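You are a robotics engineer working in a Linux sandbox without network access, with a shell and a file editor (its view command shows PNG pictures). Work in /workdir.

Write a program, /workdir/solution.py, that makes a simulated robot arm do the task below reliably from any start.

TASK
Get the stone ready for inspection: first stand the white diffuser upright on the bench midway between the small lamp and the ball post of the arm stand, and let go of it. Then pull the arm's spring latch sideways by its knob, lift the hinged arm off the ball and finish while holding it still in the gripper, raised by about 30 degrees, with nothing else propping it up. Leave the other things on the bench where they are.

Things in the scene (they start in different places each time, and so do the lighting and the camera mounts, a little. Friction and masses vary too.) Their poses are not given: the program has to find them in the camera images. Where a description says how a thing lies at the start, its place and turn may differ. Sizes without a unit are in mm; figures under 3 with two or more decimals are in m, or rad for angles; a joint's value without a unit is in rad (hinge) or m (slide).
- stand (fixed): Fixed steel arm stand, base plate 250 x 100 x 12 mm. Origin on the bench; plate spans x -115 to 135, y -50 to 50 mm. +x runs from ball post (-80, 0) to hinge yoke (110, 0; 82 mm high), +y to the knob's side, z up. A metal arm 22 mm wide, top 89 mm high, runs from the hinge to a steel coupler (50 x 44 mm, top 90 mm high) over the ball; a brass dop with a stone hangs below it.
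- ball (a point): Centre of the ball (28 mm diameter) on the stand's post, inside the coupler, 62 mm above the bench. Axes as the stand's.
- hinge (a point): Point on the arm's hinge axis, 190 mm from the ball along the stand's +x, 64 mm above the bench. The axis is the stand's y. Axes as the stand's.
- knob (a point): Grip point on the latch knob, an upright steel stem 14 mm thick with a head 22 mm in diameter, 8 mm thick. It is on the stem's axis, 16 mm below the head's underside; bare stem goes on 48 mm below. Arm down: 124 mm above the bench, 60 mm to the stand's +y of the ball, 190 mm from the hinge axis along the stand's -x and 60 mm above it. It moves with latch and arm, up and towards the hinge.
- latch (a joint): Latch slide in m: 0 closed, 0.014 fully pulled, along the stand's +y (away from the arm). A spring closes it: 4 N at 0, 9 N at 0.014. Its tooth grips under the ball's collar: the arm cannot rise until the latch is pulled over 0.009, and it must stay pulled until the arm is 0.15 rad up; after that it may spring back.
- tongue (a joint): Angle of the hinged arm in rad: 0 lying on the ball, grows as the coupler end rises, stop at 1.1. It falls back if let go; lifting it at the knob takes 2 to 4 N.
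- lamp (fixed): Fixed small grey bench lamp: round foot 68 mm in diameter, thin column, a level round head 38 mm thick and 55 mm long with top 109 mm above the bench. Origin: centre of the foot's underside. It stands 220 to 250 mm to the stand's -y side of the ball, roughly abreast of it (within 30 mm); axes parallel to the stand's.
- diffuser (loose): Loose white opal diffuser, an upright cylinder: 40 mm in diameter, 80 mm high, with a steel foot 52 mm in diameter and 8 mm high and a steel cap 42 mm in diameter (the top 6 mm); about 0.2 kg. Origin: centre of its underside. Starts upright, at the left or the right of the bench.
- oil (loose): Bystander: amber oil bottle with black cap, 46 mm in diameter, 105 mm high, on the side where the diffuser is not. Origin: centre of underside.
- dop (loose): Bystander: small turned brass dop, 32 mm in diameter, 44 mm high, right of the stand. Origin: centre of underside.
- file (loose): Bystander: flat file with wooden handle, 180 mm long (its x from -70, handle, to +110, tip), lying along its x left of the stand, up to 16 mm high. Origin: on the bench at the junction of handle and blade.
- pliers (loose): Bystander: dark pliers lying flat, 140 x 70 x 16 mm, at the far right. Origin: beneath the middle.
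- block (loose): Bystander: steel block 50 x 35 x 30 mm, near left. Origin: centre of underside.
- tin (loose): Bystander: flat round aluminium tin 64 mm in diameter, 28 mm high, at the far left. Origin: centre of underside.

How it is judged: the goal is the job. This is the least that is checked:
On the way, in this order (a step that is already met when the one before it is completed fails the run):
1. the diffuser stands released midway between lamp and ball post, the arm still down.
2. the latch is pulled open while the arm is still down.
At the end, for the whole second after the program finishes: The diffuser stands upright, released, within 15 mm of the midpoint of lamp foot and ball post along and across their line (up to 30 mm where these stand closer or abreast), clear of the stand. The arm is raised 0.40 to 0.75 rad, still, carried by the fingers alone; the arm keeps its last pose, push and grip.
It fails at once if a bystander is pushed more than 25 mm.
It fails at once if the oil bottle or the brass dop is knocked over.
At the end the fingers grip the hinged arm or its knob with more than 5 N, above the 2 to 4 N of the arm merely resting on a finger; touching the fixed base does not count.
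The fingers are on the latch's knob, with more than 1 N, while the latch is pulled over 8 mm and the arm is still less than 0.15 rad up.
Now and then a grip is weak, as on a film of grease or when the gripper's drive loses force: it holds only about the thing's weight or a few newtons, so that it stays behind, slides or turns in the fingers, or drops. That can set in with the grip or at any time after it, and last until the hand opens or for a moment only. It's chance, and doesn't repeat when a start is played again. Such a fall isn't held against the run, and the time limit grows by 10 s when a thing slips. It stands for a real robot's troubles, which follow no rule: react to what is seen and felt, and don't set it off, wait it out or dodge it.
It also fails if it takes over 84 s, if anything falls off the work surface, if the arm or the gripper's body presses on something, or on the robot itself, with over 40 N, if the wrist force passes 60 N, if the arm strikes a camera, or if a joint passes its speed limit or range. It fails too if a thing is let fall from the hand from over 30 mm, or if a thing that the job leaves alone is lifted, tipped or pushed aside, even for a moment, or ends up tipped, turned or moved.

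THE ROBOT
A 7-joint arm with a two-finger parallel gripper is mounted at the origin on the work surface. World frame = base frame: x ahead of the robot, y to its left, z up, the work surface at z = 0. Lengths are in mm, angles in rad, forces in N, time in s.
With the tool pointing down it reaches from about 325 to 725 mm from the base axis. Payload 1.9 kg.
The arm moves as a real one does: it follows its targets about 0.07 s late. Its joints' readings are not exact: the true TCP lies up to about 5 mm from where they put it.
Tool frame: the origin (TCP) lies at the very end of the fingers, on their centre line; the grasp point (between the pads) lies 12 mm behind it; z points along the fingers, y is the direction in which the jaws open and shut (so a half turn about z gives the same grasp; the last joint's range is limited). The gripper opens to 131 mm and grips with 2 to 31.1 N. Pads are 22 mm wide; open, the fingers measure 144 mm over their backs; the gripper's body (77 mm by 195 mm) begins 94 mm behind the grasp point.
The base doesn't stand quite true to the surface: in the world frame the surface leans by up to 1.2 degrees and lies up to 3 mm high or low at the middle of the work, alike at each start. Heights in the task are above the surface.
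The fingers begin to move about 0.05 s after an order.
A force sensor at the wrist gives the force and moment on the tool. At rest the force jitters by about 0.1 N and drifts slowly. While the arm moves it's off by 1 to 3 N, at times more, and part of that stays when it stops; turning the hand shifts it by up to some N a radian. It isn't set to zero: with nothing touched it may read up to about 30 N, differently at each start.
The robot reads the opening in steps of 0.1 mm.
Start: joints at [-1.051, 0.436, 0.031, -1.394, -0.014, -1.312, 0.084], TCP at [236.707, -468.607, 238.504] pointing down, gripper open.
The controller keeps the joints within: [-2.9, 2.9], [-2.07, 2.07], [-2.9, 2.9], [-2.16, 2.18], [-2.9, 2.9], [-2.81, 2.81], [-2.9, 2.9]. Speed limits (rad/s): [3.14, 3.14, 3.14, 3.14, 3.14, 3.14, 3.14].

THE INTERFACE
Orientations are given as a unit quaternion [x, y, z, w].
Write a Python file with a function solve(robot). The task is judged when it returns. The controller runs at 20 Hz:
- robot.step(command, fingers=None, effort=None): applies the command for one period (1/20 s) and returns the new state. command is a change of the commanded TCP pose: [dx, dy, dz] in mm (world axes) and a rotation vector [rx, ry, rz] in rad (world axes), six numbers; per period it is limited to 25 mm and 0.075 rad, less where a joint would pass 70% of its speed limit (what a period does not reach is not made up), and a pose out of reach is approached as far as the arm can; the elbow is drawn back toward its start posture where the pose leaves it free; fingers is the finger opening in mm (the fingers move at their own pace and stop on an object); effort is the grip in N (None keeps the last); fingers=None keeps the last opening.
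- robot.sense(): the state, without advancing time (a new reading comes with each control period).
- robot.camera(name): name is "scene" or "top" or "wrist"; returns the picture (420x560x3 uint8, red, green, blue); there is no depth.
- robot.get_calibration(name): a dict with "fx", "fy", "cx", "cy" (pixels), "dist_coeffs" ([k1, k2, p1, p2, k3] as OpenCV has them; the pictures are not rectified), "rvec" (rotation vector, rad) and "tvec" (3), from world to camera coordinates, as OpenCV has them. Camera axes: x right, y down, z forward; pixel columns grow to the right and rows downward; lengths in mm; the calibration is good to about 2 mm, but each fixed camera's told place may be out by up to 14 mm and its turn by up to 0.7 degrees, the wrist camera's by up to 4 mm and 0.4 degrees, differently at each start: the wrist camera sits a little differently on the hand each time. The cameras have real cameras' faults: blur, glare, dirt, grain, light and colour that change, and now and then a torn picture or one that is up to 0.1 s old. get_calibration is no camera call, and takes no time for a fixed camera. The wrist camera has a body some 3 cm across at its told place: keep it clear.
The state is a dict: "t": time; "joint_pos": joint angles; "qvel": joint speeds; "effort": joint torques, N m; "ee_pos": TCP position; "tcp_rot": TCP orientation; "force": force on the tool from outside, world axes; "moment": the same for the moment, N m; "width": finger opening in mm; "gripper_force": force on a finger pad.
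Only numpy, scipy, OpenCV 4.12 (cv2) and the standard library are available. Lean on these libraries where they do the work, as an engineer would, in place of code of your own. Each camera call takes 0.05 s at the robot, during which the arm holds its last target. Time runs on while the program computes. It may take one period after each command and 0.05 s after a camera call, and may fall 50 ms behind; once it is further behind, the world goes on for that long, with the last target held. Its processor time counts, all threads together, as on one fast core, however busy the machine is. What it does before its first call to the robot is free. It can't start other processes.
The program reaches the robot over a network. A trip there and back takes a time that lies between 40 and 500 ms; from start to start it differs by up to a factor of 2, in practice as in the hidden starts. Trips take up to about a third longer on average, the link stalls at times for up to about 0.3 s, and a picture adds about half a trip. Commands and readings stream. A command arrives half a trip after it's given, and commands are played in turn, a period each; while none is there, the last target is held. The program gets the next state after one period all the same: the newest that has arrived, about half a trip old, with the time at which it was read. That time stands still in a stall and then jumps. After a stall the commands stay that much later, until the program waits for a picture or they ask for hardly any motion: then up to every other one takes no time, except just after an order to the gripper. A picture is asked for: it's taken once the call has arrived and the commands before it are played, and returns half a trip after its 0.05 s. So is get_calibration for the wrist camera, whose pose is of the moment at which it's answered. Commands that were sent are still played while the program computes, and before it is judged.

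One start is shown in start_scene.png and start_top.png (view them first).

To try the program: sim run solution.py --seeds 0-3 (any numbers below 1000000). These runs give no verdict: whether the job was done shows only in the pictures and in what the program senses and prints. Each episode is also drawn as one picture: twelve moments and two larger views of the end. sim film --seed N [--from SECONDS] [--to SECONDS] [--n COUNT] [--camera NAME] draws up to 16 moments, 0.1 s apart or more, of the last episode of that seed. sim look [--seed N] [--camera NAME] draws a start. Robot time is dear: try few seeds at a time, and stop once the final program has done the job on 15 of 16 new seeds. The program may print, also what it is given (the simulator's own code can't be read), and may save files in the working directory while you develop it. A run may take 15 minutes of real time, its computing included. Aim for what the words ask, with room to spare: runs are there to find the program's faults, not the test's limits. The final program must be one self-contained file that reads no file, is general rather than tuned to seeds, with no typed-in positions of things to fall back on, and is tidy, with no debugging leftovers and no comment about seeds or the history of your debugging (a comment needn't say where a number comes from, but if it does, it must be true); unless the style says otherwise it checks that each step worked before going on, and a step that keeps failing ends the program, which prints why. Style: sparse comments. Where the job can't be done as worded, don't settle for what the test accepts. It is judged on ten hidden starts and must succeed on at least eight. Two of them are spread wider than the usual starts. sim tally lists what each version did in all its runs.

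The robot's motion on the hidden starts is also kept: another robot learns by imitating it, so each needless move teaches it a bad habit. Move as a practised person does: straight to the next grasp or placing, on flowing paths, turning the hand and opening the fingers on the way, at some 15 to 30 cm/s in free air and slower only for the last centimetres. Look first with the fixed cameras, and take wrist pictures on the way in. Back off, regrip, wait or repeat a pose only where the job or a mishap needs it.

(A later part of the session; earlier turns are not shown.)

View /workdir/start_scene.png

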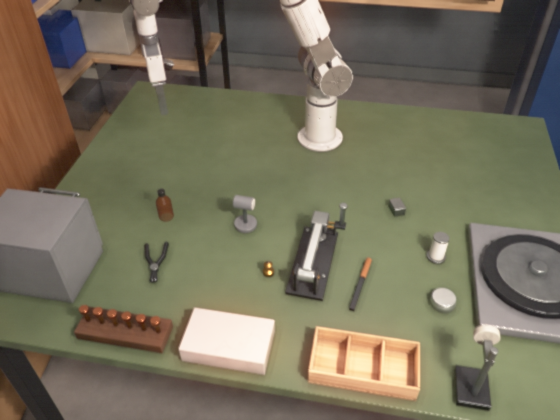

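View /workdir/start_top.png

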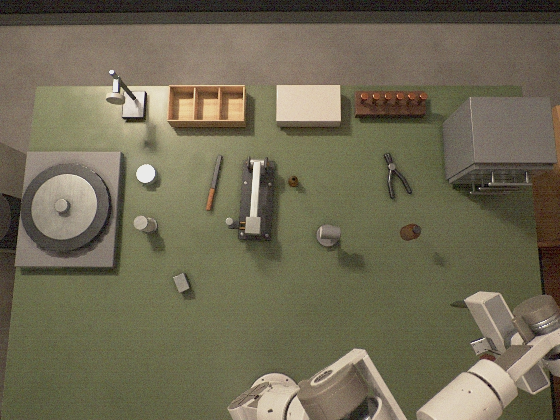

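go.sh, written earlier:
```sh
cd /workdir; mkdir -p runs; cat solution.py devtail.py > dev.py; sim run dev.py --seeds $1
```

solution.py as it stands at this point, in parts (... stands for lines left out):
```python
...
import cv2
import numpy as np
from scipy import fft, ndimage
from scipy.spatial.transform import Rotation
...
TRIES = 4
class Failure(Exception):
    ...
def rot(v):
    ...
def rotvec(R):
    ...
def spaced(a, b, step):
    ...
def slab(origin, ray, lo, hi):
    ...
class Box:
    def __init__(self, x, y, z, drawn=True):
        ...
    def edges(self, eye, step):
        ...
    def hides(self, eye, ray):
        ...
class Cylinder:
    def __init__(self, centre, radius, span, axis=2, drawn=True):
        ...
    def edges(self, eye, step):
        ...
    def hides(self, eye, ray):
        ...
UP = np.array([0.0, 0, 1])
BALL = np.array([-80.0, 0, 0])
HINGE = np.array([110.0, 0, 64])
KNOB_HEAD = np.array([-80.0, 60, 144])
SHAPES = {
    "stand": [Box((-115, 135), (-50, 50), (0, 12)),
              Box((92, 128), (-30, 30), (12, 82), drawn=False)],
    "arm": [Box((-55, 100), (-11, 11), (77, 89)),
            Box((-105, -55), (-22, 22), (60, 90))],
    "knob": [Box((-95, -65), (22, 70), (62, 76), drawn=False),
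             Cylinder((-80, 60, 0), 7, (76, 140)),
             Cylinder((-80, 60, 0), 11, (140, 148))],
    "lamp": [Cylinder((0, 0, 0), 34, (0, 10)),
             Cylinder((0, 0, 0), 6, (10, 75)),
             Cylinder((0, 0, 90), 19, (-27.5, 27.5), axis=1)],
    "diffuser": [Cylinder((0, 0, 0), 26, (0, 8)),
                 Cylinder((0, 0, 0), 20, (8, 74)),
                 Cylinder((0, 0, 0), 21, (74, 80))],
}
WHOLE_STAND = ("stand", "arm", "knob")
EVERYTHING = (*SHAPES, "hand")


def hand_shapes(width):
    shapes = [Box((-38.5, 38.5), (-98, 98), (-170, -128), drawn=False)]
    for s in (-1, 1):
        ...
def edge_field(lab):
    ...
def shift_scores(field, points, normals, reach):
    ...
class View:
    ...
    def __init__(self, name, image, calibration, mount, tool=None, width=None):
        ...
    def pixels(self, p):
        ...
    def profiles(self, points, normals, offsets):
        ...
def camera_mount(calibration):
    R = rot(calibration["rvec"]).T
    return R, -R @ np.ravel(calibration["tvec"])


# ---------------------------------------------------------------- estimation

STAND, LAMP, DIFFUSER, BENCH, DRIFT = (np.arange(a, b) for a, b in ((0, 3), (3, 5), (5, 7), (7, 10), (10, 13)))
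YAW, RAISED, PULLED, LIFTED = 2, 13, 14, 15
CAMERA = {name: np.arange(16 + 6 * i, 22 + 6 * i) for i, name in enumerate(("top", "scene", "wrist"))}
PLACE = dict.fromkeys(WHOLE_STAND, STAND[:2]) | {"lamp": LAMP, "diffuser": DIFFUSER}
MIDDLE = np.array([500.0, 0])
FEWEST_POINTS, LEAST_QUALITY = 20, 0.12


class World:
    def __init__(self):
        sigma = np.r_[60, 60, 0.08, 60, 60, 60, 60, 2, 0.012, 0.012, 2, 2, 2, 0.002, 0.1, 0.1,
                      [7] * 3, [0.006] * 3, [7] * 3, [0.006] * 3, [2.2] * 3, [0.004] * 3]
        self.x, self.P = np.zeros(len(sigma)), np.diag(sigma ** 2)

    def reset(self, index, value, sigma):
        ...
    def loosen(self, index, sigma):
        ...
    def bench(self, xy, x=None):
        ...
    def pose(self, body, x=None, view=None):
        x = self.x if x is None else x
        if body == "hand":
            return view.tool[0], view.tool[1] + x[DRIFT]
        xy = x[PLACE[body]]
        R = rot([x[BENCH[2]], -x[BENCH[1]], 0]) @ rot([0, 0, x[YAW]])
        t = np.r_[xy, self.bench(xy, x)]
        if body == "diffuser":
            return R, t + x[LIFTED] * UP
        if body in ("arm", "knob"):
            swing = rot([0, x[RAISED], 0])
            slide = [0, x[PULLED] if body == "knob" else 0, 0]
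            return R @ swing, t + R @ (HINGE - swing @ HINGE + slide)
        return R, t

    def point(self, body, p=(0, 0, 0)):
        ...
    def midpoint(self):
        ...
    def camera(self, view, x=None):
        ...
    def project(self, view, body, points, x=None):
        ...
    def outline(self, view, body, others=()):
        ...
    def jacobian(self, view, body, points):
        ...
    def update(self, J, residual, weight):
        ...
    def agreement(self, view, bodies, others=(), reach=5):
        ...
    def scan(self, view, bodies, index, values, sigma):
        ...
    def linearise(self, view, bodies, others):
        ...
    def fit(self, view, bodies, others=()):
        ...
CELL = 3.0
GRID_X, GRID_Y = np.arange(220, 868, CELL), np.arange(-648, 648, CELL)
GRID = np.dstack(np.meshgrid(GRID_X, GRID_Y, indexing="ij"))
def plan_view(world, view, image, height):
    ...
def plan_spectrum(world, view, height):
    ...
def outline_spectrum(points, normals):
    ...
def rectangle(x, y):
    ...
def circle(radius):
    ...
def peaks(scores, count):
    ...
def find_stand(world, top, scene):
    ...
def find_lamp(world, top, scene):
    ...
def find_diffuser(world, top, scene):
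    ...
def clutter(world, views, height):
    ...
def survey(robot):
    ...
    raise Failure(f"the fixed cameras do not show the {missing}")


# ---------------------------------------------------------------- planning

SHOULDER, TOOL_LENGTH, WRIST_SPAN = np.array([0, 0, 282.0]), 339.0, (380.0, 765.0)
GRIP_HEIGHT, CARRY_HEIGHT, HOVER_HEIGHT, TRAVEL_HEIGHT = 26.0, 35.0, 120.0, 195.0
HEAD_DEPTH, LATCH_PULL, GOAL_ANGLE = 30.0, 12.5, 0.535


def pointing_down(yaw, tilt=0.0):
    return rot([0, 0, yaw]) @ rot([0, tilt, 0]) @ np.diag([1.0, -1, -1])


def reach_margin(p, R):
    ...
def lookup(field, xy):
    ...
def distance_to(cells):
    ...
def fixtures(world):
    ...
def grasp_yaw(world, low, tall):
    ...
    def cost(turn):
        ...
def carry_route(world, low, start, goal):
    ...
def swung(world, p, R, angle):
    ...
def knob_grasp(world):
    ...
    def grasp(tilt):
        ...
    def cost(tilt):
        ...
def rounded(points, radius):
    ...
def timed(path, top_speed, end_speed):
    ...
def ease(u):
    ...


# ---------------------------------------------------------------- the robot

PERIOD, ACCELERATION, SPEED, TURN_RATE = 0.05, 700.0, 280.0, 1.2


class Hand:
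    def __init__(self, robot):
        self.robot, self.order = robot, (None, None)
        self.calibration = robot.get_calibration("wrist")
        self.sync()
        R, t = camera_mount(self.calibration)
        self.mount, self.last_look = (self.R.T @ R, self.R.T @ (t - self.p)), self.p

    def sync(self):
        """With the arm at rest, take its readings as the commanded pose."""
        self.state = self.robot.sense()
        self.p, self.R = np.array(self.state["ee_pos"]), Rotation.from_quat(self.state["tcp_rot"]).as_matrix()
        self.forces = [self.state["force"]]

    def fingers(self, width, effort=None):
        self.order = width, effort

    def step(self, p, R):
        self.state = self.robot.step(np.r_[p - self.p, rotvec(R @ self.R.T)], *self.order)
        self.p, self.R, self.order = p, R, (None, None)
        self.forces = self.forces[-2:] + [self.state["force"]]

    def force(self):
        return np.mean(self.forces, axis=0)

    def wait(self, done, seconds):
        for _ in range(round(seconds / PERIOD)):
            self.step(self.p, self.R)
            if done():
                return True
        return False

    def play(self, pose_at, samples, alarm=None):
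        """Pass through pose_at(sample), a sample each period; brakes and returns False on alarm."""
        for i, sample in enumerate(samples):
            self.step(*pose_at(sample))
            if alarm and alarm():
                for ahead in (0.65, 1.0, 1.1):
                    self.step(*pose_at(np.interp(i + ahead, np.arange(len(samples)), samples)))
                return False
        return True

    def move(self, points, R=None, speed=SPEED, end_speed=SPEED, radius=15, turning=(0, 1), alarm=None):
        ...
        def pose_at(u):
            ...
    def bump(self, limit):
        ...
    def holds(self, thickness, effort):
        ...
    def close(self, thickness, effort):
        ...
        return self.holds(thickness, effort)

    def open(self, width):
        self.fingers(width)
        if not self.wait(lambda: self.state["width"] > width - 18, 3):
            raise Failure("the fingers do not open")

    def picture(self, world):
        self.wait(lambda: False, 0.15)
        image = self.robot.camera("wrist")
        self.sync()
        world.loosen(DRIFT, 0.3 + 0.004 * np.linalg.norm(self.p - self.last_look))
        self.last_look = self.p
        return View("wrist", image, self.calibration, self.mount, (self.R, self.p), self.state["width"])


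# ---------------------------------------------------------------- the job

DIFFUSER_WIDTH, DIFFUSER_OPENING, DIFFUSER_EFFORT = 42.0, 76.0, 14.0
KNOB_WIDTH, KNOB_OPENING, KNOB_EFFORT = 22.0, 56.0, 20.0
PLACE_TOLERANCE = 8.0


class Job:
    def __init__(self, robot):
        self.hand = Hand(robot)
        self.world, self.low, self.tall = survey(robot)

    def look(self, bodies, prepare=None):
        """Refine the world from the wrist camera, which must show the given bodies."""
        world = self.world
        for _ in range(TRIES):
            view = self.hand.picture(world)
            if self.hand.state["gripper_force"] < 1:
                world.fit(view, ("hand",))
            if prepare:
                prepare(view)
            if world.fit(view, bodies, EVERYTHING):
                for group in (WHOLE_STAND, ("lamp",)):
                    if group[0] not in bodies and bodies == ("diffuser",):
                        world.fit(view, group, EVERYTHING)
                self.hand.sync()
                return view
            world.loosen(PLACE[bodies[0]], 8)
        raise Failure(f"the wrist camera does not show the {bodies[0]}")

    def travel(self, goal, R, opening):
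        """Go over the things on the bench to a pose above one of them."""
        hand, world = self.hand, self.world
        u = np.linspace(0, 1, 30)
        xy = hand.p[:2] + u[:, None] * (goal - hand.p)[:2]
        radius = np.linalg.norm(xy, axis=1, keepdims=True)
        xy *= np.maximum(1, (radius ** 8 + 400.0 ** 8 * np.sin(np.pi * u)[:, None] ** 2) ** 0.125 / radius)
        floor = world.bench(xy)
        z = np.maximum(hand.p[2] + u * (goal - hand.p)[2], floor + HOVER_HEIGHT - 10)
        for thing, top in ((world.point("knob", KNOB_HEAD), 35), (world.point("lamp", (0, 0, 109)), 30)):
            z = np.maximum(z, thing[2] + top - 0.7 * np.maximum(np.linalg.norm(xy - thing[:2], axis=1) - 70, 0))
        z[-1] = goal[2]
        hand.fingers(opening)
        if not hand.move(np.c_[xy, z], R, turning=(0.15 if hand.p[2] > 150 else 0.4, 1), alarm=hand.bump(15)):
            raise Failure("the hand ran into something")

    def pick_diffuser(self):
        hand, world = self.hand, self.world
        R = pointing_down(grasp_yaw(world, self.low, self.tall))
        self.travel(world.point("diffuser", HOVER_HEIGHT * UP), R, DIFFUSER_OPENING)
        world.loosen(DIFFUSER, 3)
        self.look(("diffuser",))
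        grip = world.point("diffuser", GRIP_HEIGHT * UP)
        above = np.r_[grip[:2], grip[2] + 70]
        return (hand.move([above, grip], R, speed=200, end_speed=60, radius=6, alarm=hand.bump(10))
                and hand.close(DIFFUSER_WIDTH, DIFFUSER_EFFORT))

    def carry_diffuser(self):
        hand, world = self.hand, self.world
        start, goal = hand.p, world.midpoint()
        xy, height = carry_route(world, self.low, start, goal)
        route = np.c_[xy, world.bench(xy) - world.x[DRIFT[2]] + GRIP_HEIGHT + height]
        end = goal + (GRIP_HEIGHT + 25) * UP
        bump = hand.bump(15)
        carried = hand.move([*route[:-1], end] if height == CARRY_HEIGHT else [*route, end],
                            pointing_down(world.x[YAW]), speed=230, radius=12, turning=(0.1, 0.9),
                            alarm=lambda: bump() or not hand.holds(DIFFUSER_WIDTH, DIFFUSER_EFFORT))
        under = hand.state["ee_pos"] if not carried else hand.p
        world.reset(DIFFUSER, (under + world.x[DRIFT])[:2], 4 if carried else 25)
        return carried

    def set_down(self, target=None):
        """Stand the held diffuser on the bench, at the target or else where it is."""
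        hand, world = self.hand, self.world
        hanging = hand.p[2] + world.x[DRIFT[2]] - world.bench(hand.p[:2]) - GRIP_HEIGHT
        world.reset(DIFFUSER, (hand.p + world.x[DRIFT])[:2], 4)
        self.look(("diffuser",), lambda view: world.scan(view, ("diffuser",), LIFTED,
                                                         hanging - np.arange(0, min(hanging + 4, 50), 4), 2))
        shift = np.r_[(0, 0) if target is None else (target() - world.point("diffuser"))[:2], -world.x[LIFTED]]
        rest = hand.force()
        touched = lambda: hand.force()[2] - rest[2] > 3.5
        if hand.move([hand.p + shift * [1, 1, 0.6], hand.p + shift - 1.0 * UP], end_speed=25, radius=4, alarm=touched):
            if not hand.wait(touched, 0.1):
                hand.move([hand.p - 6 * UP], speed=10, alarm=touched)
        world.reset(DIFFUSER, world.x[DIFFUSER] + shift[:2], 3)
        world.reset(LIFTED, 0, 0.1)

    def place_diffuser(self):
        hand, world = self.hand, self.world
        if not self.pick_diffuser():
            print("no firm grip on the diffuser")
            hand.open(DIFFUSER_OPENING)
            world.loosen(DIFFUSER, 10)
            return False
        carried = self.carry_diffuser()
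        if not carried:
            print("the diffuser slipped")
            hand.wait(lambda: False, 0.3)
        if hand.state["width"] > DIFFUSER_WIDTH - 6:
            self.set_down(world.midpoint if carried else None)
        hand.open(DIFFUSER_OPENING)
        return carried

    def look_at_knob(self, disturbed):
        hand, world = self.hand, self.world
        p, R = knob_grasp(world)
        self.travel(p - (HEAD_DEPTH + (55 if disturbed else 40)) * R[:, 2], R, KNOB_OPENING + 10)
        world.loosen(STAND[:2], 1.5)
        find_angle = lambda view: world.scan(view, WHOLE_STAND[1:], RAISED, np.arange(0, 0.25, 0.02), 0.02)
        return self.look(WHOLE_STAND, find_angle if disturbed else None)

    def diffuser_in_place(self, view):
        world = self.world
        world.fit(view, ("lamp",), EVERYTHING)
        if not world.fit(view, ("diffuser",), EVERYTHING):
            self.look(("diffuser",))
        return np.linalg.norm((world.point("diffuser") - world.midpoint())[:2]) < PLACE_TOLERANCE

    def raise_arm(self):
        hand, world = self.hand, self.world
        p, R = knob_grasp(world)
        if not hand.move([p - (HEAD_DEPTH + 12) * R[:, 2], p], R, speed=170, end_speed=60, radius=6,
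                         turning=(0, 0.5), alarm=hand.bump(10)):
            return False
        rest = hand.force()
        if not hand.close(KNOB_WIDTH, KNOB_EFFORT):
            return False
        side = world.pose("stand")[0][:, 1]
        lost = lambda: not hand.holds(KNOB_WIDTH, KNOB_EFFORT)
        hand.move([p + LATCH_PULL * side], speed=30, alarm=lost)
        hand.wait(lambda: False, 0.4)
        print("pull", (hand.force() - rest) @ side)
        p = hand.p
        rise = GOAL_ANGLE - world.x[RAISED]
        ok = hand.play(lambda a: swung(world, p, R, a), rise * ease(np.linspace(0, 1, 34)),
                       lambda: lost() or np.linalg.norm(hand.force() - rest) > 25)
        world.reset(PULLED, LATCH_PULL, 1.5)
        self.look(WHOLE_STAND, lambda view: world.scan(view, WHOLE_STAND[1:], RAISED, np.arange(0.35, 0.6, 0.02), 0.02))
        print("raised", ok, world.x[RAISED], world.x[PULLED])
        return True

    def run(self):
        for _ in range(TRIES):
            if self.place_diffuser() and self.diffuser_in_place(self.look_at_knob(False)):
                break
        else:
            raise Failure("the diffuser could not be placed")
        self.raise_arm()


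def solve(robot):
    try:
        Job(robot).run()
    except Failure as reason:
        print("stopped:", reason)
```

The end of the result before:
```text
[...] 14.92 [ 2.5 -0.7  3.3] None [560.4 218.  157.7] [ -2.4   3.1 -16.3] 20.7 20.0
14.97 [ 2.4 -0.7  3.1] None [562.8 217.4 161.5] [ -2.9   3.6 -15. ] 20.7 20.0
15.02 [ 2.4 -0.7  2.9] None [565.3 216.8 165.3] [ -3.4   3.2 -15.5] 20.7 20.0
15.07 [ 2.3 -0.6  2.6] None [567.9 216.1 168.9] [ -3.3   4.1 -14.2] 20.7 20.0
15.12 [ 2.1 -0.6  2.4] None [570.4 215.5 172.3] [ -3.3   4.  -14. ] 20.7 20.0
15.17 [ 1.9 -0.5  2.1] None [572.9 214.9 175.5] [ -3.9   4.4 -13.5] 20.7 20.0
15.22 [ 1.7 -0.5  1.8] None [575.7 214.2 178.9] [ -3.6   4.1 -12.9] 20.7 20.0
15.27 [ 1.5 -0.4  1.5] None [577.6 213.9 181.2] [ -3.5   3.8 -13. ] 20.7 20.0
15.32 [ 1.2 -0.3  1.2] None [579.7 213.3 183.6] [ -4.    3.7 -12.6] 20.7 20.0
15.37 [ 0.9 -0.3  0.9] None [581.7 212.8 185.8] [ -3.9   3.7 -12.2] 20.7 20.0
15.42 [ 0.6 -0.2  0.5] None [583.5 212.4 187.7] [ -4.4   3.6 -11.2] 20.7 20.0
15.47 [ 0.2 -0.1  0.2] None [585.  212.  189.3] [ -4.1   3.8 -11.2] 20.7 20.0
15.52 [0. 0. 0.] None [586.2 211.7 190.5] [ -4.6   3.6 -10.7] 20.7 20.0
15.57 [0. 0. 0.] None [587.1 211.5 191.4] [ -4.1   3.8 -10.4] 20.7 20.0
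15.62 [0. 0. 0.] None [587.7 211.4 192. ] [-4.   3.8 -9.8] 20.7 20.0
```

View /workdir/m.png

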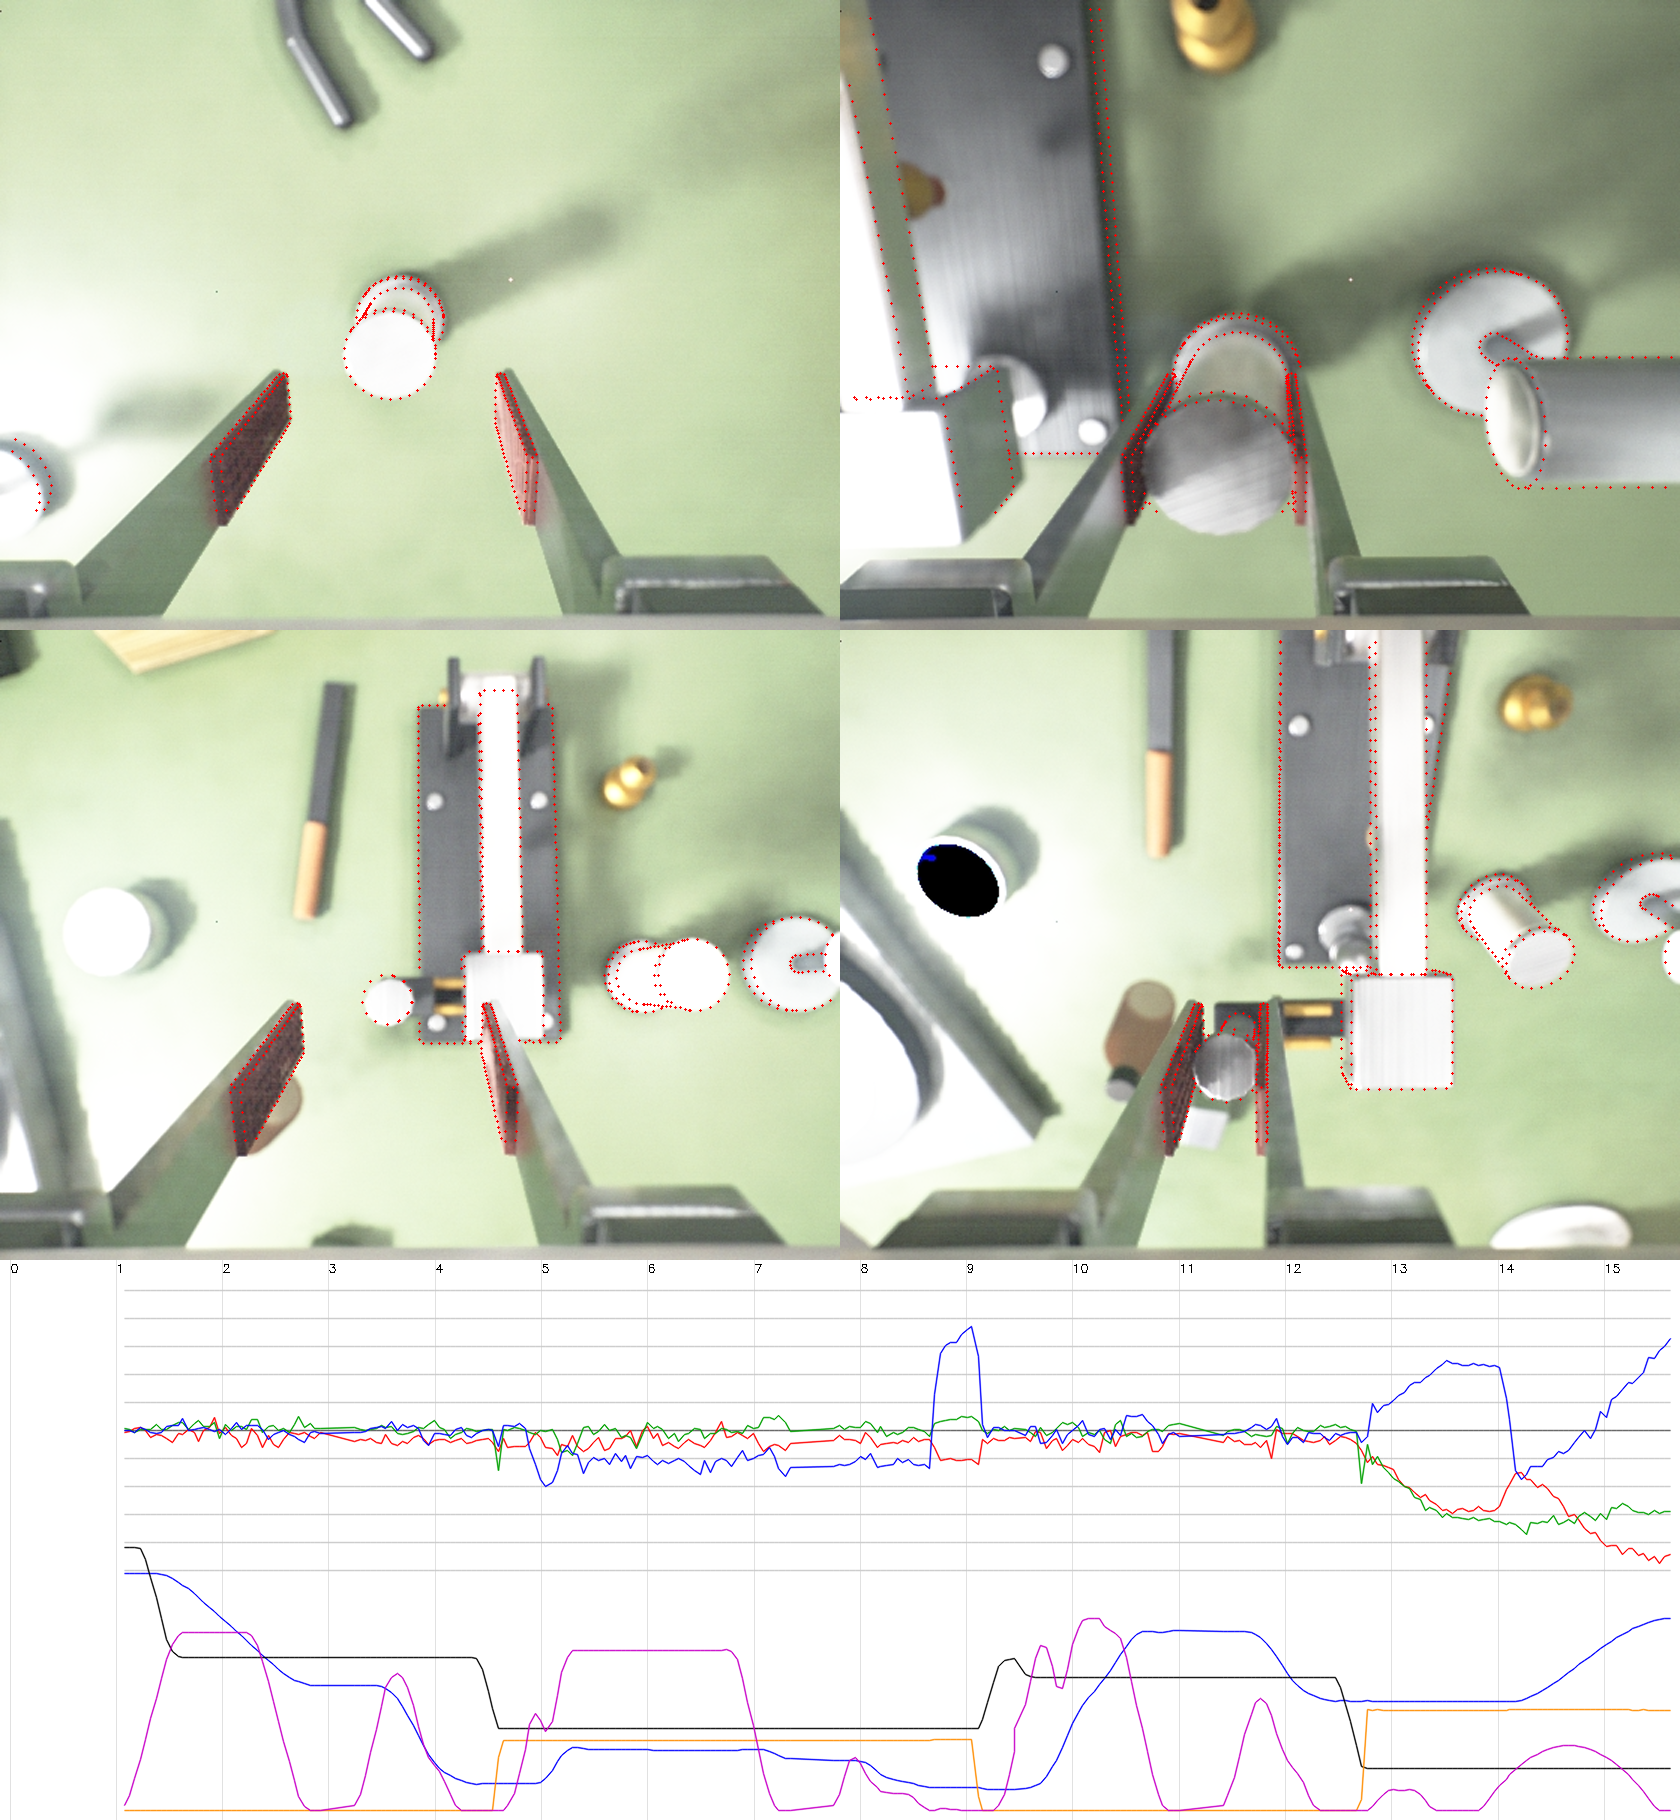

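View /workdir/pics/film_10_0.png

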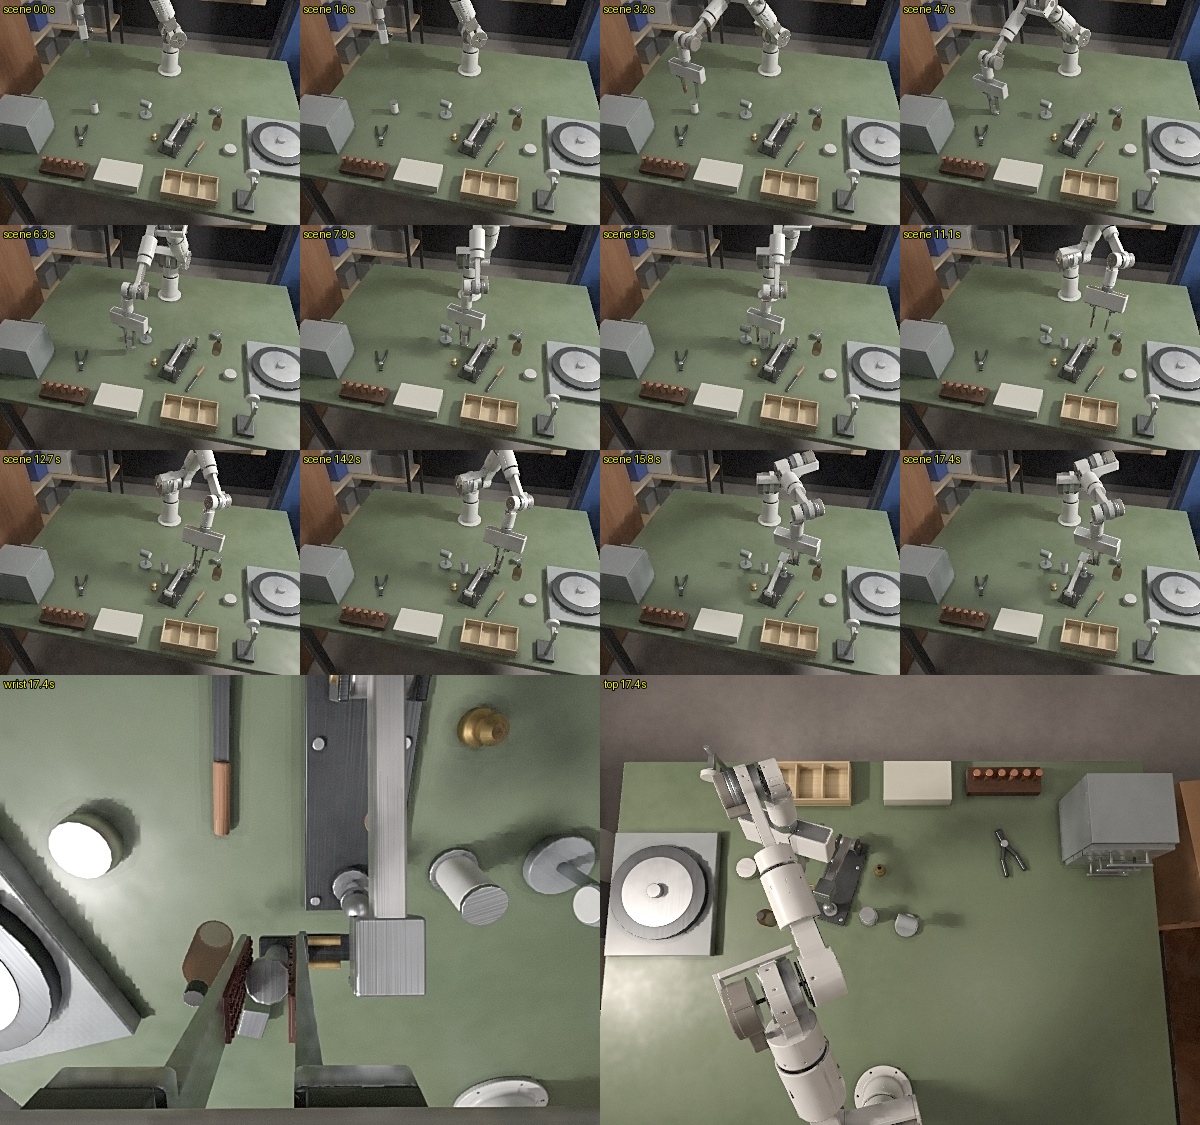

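```bash
cd /workdir; python3 - <<'E'
s=open('solution.py').read()
def rep(a,b):
    global s
    assert a in s,a
    s=s.replace(a,b)
rep('''YAW, RAISED, PULLED, LIFTED = 2, 13, 14, 15
CAMERA = {name: np.arange(16 + 6 * i, 22 + 6 * i)''','''YAW, RAISED, PULLED, LIFTED, TWIST = 2, 13, 14, 15, np.arange(16, 19)
CAMERA = {name: np.arange(19 + 6 * i, 25 + 6 * i)''')
rep("0.002, 0.1, 0.1,","0.002, 0.1, 0.1, [0.005] * 3,")
rep("return view.tool[0], view.tool[1] + x[DRIFT]","return rot(x[TWIST]) @ view.tool[0], view.tool[1] + x[DRIFT]")
rep("HEAD_DEPTH, LATCH_PULL, GOAL_ANGLE = 30.0, 12.5, 0.535","HEAD_DEPTH, GOAL_ANGLE = 30.0, 0.55")
a=s.index("class Hand:");b=s.index("    def fingers(")
s=s[:a]+'''class Hand:
    """Keeps the commanded pose (p, R) and the newest readings."""

    def __init__(self, robot):
        self.robot, self.order, self.homed = robot, (None, None), False
        self.calibration = robot.get_calibration("wrist")
        self.R, self.p = self.read()
        R, t = camera_mount(self.calibration)
        self.mount, self.last_look = (self.R.T @ R, self.R.T @ (t - self.p)), self.p

    def read(self):
        self.state = self.robot.sense()
        self.forces = [self.state["force"]]
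        return Rotation.from_quat(self.state["tcp_rot"]).as_matrix(), np.array(self.state["ee_pos"])

    def sync(self):
        """At rest in free air, the readings tell where the commands have really led."""
        R, p = self.read()
        if not self.homed or np.linalg.norm(p - self.p) > 3 or np.linalg.norm(rotvec(R @ self.R.T)) > 0.02:
            self.R, self.p, self.homed = R, p, True

'''+s[b:]
a=s.index("    def picture(");
s=s[:a]+'''    def picture(self, world):
        self.pause(0.2)
        image = self.robot.camera("wrist")
        tool = self.read()
        moved = np.linalg.norm(self.p - self.last_look)
        world.loosen(DRIFT, 0.4 + 0.004 * moved)
        world.loosen(TWIST, 0.001 + 1e-5 * moved)
        self.last_look = self.p
        return View("wrist", image, self.calibration, self.mount, tool, self.state["width"])


# ---------------------------------------------------------------- the job

DIFFUSER_WIDTH, DIFFUSER_EFFORT = 41.5, 14.0
KNOB_WIDTH, KNOB_EFFORT = 21.5, 20.0
OPENING, PLACE_TOLERANCE = 70.0, 8.0
LATCH_PULL = 17.0  # the latch's travel and the robot's give under the spring


class Job:
    def __init__(self, robot):
        self.hand = Hand(robot)
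        self.world, self.low, self.tall = survey(robot)

    def look(self, bodies, unknown=None, tries=TRIES):
        """Refine the world from a wrist picture that shows the bodies; None if none does."""
        hand, world = self.hand, self.world
        for _ in range(tries):
            view = hand.picture(world)
            empty = hand.state["width"] > OPENING - 5
            if empty:
                world.fit(view, ("hand",))
            if unknown:
                world.scan(view, *unknown)
            if world.fit(view, bodies, EVERYTHING):
                if empty:
                    hand.sync()
                return view
            world.loosen(PLACE[bodies[0]], 8)
        return None

    def must_see(self, bodies, unknown=None):
        view = self.look(bodies, unknown)
        if view is None:
            raise Failure(f"the wrist camera does not show the {bodies[0]} standing where it should be")
        return view

    def look_around(self, view):
        for bodies in (("lamp",), WHOLE_STAND):
            self.world.fit(view, bodies, EVERYTHING)

    def travel(self, goal, R):
        """Go over the things on the bench to a pose above one of them."""
        hand, world = self.hand, self.world
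        u = np.linspace(0, 1, 30)
        xy, z = np.hsplit(hand.p + u[:, None] * (goal - hand.p), [2])
        radius = np.linalg.norm(xy, axis=1, keepdims=True)
        xy *= (1 + (400 / radius) ** 8 * np.sin(np.pi * u)[:, None] ** 2) ** (1 / 8)  # bow out round the base
        z = np.maximum(z[:, 0], world.bench(xy) + HOVER_HEIGHT - 10)
        for top in (world.point("knob", KNOB_HEAD), world.point("lamp", 109 * UP)):
            z = np.maximum(z, top[2] + 35 - 0.7 * np.maximum(np.linalg.norm(xy - top[:2], axis=1) - 70, 0))
        z[-1] = goal[2]
        hand.fingers(OPENING)
        if not hand.move(np.c_[xy, z], R, turning=(0 if hand.p[2] > z[0] - 5 else 0.35, 1), alarm=hand.bump(20)):
            raise Failure("the hand ran into something")

    def pick_diffuser(self):
        hand, world = self.hand, self.world
        R = pointing_down(grasp_yaw(world, self.low, self.tall))
        self.travel(world.point("diffuser", HOVER_HEIGHT * UP), R)
        world.loosen(DIFFUSER, 4)
        self.look_around(self.must_see(("diffuser",)))
        grip = world.point("diffuser", GRIP_HEIGHT * UP)
        return (hand.move([grip + 70 * UP, grip], R, speed=200, end_speed=60, radius=6, alarm=hand.bump(12))
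                and hand.close(DIFFUSER_WIDTH, DIFFUSER_EFFORT))

    def carry_diffuser(self):
        hand, world = self.hand, self.world
        goal = world.midpoint()
        xy, height = carry_route(world, self.low, hand.p, goal)
        route = np.c_[xy, world.bench(xy) - world.x[DRIFT[2]] + GRIP_HEIGHT + height]
        end = goal + (GRIP_HEIGHT + 25) * UP
        bump = hand.bump(20)
        return hand.move([*route[:-2], end] if height == CARRY_HEIGHT else [*route, end],
                         pointing_down(world.x[YAW]), speed=230, radius=12, turning=(0.1, 0.9),
                         alarm=lambda: bump() or not hand.holds(DIFFUSER_WIDTH, DIFFUSER_EFFORT))

    def set_down(self, at_midpoint):
        """Stand the held diffuser on the bench, at the midpoint or else where it is."""
        hand, world = self.hand, self.world
        here = hand.p + world.x[DRIFT]
        hanging = max(here[2] - world.bench(here[:2]) - GRIP_HEIGHT, 0)
        world.reset(DIFFUSER, here[:2], 3)
        view = self.look(("diffuser",), (("diffuser",), LIFTED, hanging - np.arange(0, min(hanging + 4, 50), 4), 2), 2)
        shift = np.zeros(3)
        if view is None:
            world.reset(LIFTED, hanging, 2)
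        elif at_midpoint:
            self.look_around(view)
            shift[:2] = (world.midpoint() - world.point("diffuser"))[:2]
        shift[2] = -max(world.x[LIFTED], 0) - 1.5
        rest = hand.force()

        def touched():
            return hand.force()[2] - rest[2] > 4

        if hand.move([hand.p + shift * [1, 1, 0.6], hand.p + shift], end_speed=30, radius=4, alarm=touched):
            if not hand.wait(touched, 0.15):
                hand.move([hand.p - 6 * UP], speed=10, alarm=touched)
        world.reset(DIFFUSER, world.x[DIFFUSER] + shift[:2], 4)
        world.reset(LIFTED, 0, 0.1)

    def move_diffuser(self):
        hand, world = self.hand, self.world
        if not self.pick_diffuser():
            print("no firm grip on the diffuser")
            hand.open(OPENING)
            world.loosen(DIFFUSER, 10)
            return False
        carried = self.carry_diffuser()
        last_held = hand.state["ee_pos"][:2]
        if not carried:
            print("the diffuser slipped")
            hand.pause(0.5)
        if hand.state["width"] < DIFFUSER_WIDTH - 6:
            world.reset(DIFFUSER, last_held, 25)
            hand.move([hand.p + 50 * UP])
            return False
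        self.set_down(carried)
        hand.open(OPENING)
        return carried

    def look_at_knob(self, disturbed):
        world = self.world
        p, R = knob_grasp(world)
        self.travel(p - (HEAD_DEPTH + (60 if disturbed else 40)) * R[:, 2], R)
        world.loosen(STAND[:2], 2)
        return self.must_see(WHOLE_STAND, (SWINGING, RAISED, np.arange(0, 0.3, 0.02), 0.02) if disturbed else None)

    def diffuser_in_place(self, view):
        world = self.world
        world.loosen(LAMP, 1.5)
        world.fit(view, ("lamp",), EVERYTHING)
        if not world.fit(view, ("diffuser",), EVERYTHING):
            world.loosen(DIFFUSER, 12)
            self.must_see(("diffuser",))
        miss = np.linalg.norm((world.point("diffuser") - world.midpoint())[:2])
        print(f"the diffuser stands {miss:.0f} mm from the midpoint")
        return miss < PLACE_TOLERANCE

    def knob_lost(self):
        return not self.hand.holds(KNOB_WIDTH, KNOB_EFFORT)

    def pull_latch(self, rest):
        hand, side = self.hand, self.world.pose("stand")[0][:, 1]
        closed = hand.state["ee_pos"]

        def pulled():
            return (hand.state["ee_pos"] - closed) @ side > 11 or (rest - hand.force()) @ side > 12

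        for distance in (LATCH_PULL, 3, 3):
            if not hand.move([hand.p + distance * side], speed=40, alarm=self.knob_lost):
                return False
            if hand.wait(lambda: pulled() or self.knob_lost(), 1.2):
                return not self.knob_lost()
        return False

    def swing(self, angle, alarm=None):
        hand, world = self.hand, self.world
        p, R = hand.p, hand.R
        periods = 10 + int(44 * abs(angle))
        return hand.play(lambda a: swung(world, p, R, a), angle * ease(np.linspace(0, 1, periods + 1)[1:]), alarm)

    def measure_arm(self, angles):
        """The arm's angle, and how far the knob's head is from its place between the pads."""
        world = self.world
        world.reset(PULLED, 12, 2)
        view = self.must_see(WHOLE_STAND, (SWINGING, RAISED, angles, 0.02))
        R, p = view.tool
        return world.x[RAISED], np.linalg.norm(world.point("knob", KNOB_HEAD) - p + HEAD_DEPTH * R[:, 2])

    def held_still(self):
        angle, slip = self.measure_arm(np.arange(0.3, 0.63, 0.02))
        if slip > 8 or abs(angle - np.pi / 6) > 0.06 or self.hand.wait(self.knob_lost, 0.15):
            return False
        later = self.measure_arm(angle + np.arange(-0.06, 0.03, 0.02))[0]
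        return abs(later - angle) < 0.012 and not self.hand.wait(self.knob_lost, 0.05)

    def raise_arm(self):
        hand, world = self.hand, self.world
        p, R = knob_grasp(world)
        if not hand.move([p - (HEAD_DEPTH + 12) * R[:, 2], p], R, speed=170, end_speed=60, radius=6,
                         turning=(0, 0.5), alarm=hand.bump(12)):
            return False
        rest = hand.force()
        if hand.close(KNOB_WIDTH, KNOB_EFFORT) and self.pull_latch(rest):
            caught = hand.bump(25)
            if self.swing(GOAL_ANGLE - world.x[RAISED], lambda: self.knob_lost() or caught()) and self.held_still():
                return True
            hand.pause(0.3)
            if hand.state["width"] > KNOB_WIDTH - 4:
                self.swing(-self.measure_arm(np.arange(0, 0.63, 0.02))[0])
        if hand.state["width"] > KNOB_WIDTH - 4:
            side = world.pose("stand")[0][:, 1]
            hand.move([hand.p + ((p - hand.p) @ side) * side], speed=60)
        return False

    def run(self):
        hand, world = self.hand, self.world
        for _ in range(TRIES):
            if self.move_diffuser() and self.diffuser_in_place(self.look_at_knob(False)):
                break
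        else:
            raise Failure("the diffuser could not be placed")
        for attempt in range(TRIES):
            if attempt:
                self.look_at_knob(True)
            if self.raise_arm():
                print(f"the arm is held at {np.degrees(world.x[RAISED]):.0f} degrees")
                return
            print("the arm is not held up firmly")
            hand.open(OPENING)
            world.reset(RAISED, 0, 0.002)
            world.reset(PULLED, 0, 1)
        raise Failure("the arm could not be raised")


def solve(robot):
    try:
        Job(robot).run()
    except Failure as reason:
        print("stopped:", reason)
'''
rep('''    def play(self''','''    def pause(self, seconds):
        self.wait(lambda: False, seconds)

    def play(self''')
rep('''WHOLE_STAND = ("stand", "arm", "knob")''','''SWINGING = ("arm", "knob")
WHOLE_STAND = ("stand", *SWINGING)''')
rep('if body in ("arm", "knob"):','if body in SWINGING:')
open('solution.py','w').write(s)
E
sh go.sh 12,13,20 
```

```text
seed 12: ran (16.57 s, 0.96 s of it while the program computed)
  peaks (forces smoothed over 0.04 s; joint_speed as a share of its limit): {'wrist_N': 11.65, 'joint_speed': 0.29}
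  printed:
    the diffuser stands 2 mm from the midpoint
    the arm is held at 30 degrees
    run 1 t 15.2 w 20.7 gf 20.0 ang 0.516 pull 12.9 off [ 1.4 -1.2 -0. ] stand [518.97, 36.14, -0.19]
    1s:0.60 1s:0.40 1l:0.46 1l:0.56 1d:0.42 1d:0.50 2h:0.50 2d:0.49 2l:0.39 2s:0.20 3d:0.43 3l:0.31 3s:0.18 4h:0.49 4s:0.39 4l:0.43 4d:0.48 5s:0.41 6s:0.40
seed 13: ran (19.63 s, 0.83 s of it while the program computed)
  peaks (forces smoothed over 0.04 s; joint_speed as a share of its limit): {'wrist_N': 23.75, 'joint_speed': 0.3}
  printed:
    the diffuser stands 4 mm from the midpoint
    the arm is held at 30 degrees
    run 3 t 18.2 w 20.7 gf 20.0 ang 0.525 pull 12.7 off [ 3.6 -2.  -0. ] stand [576.14, 108.93, -0.15]
    1s:0.36 1s:0.47 1l:0.44 1l:0.33 1d:0.31 1d:0.41 2h:0.52 2d:0.48 3d:0.45 3l:0.28 3s:0.19 4h:0.51 4s:0.41 4l:0.48 4d:0.50 5s:0.41 6s:0.43
seed 20: ran (20.21 s, 0.94 s of it while the program computed)
  peaks (forces smoothed over 0.04 s; joint_speed as a share of its limit): {'wrist_N': 11.21, 'joint_speed': 0.31}
  printed:
    the diffuser stands 3 mm from the midpoint
    the arm is held at 30 degrees
    run 2 t 18.8 w 20.7 gf 20.0 ang 0.520 pull 11.6 off [ 1.6 -1.8  0. ] stand [574.96, 10.94, 0.02]
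    1s:0.60 1s:0.47 1l:0.43 1l:0.50 1d:0.31 1d:0.60 2h:0.56 2d:0.49 3d:0.44 3l:0.20 3s:0.30 4h:0.47 4s:0.38 4l:0.30 4d:0.46 5s:0.39 6s:0.41
seed 12 drawn, picture: /workdir/pics/film_13_12.png
seed 13 drawn, picture: /workdir/pics/film_13_13.png
seed 20 drawn, picture: /workdir/pics/film_13_20.png
3 run
```

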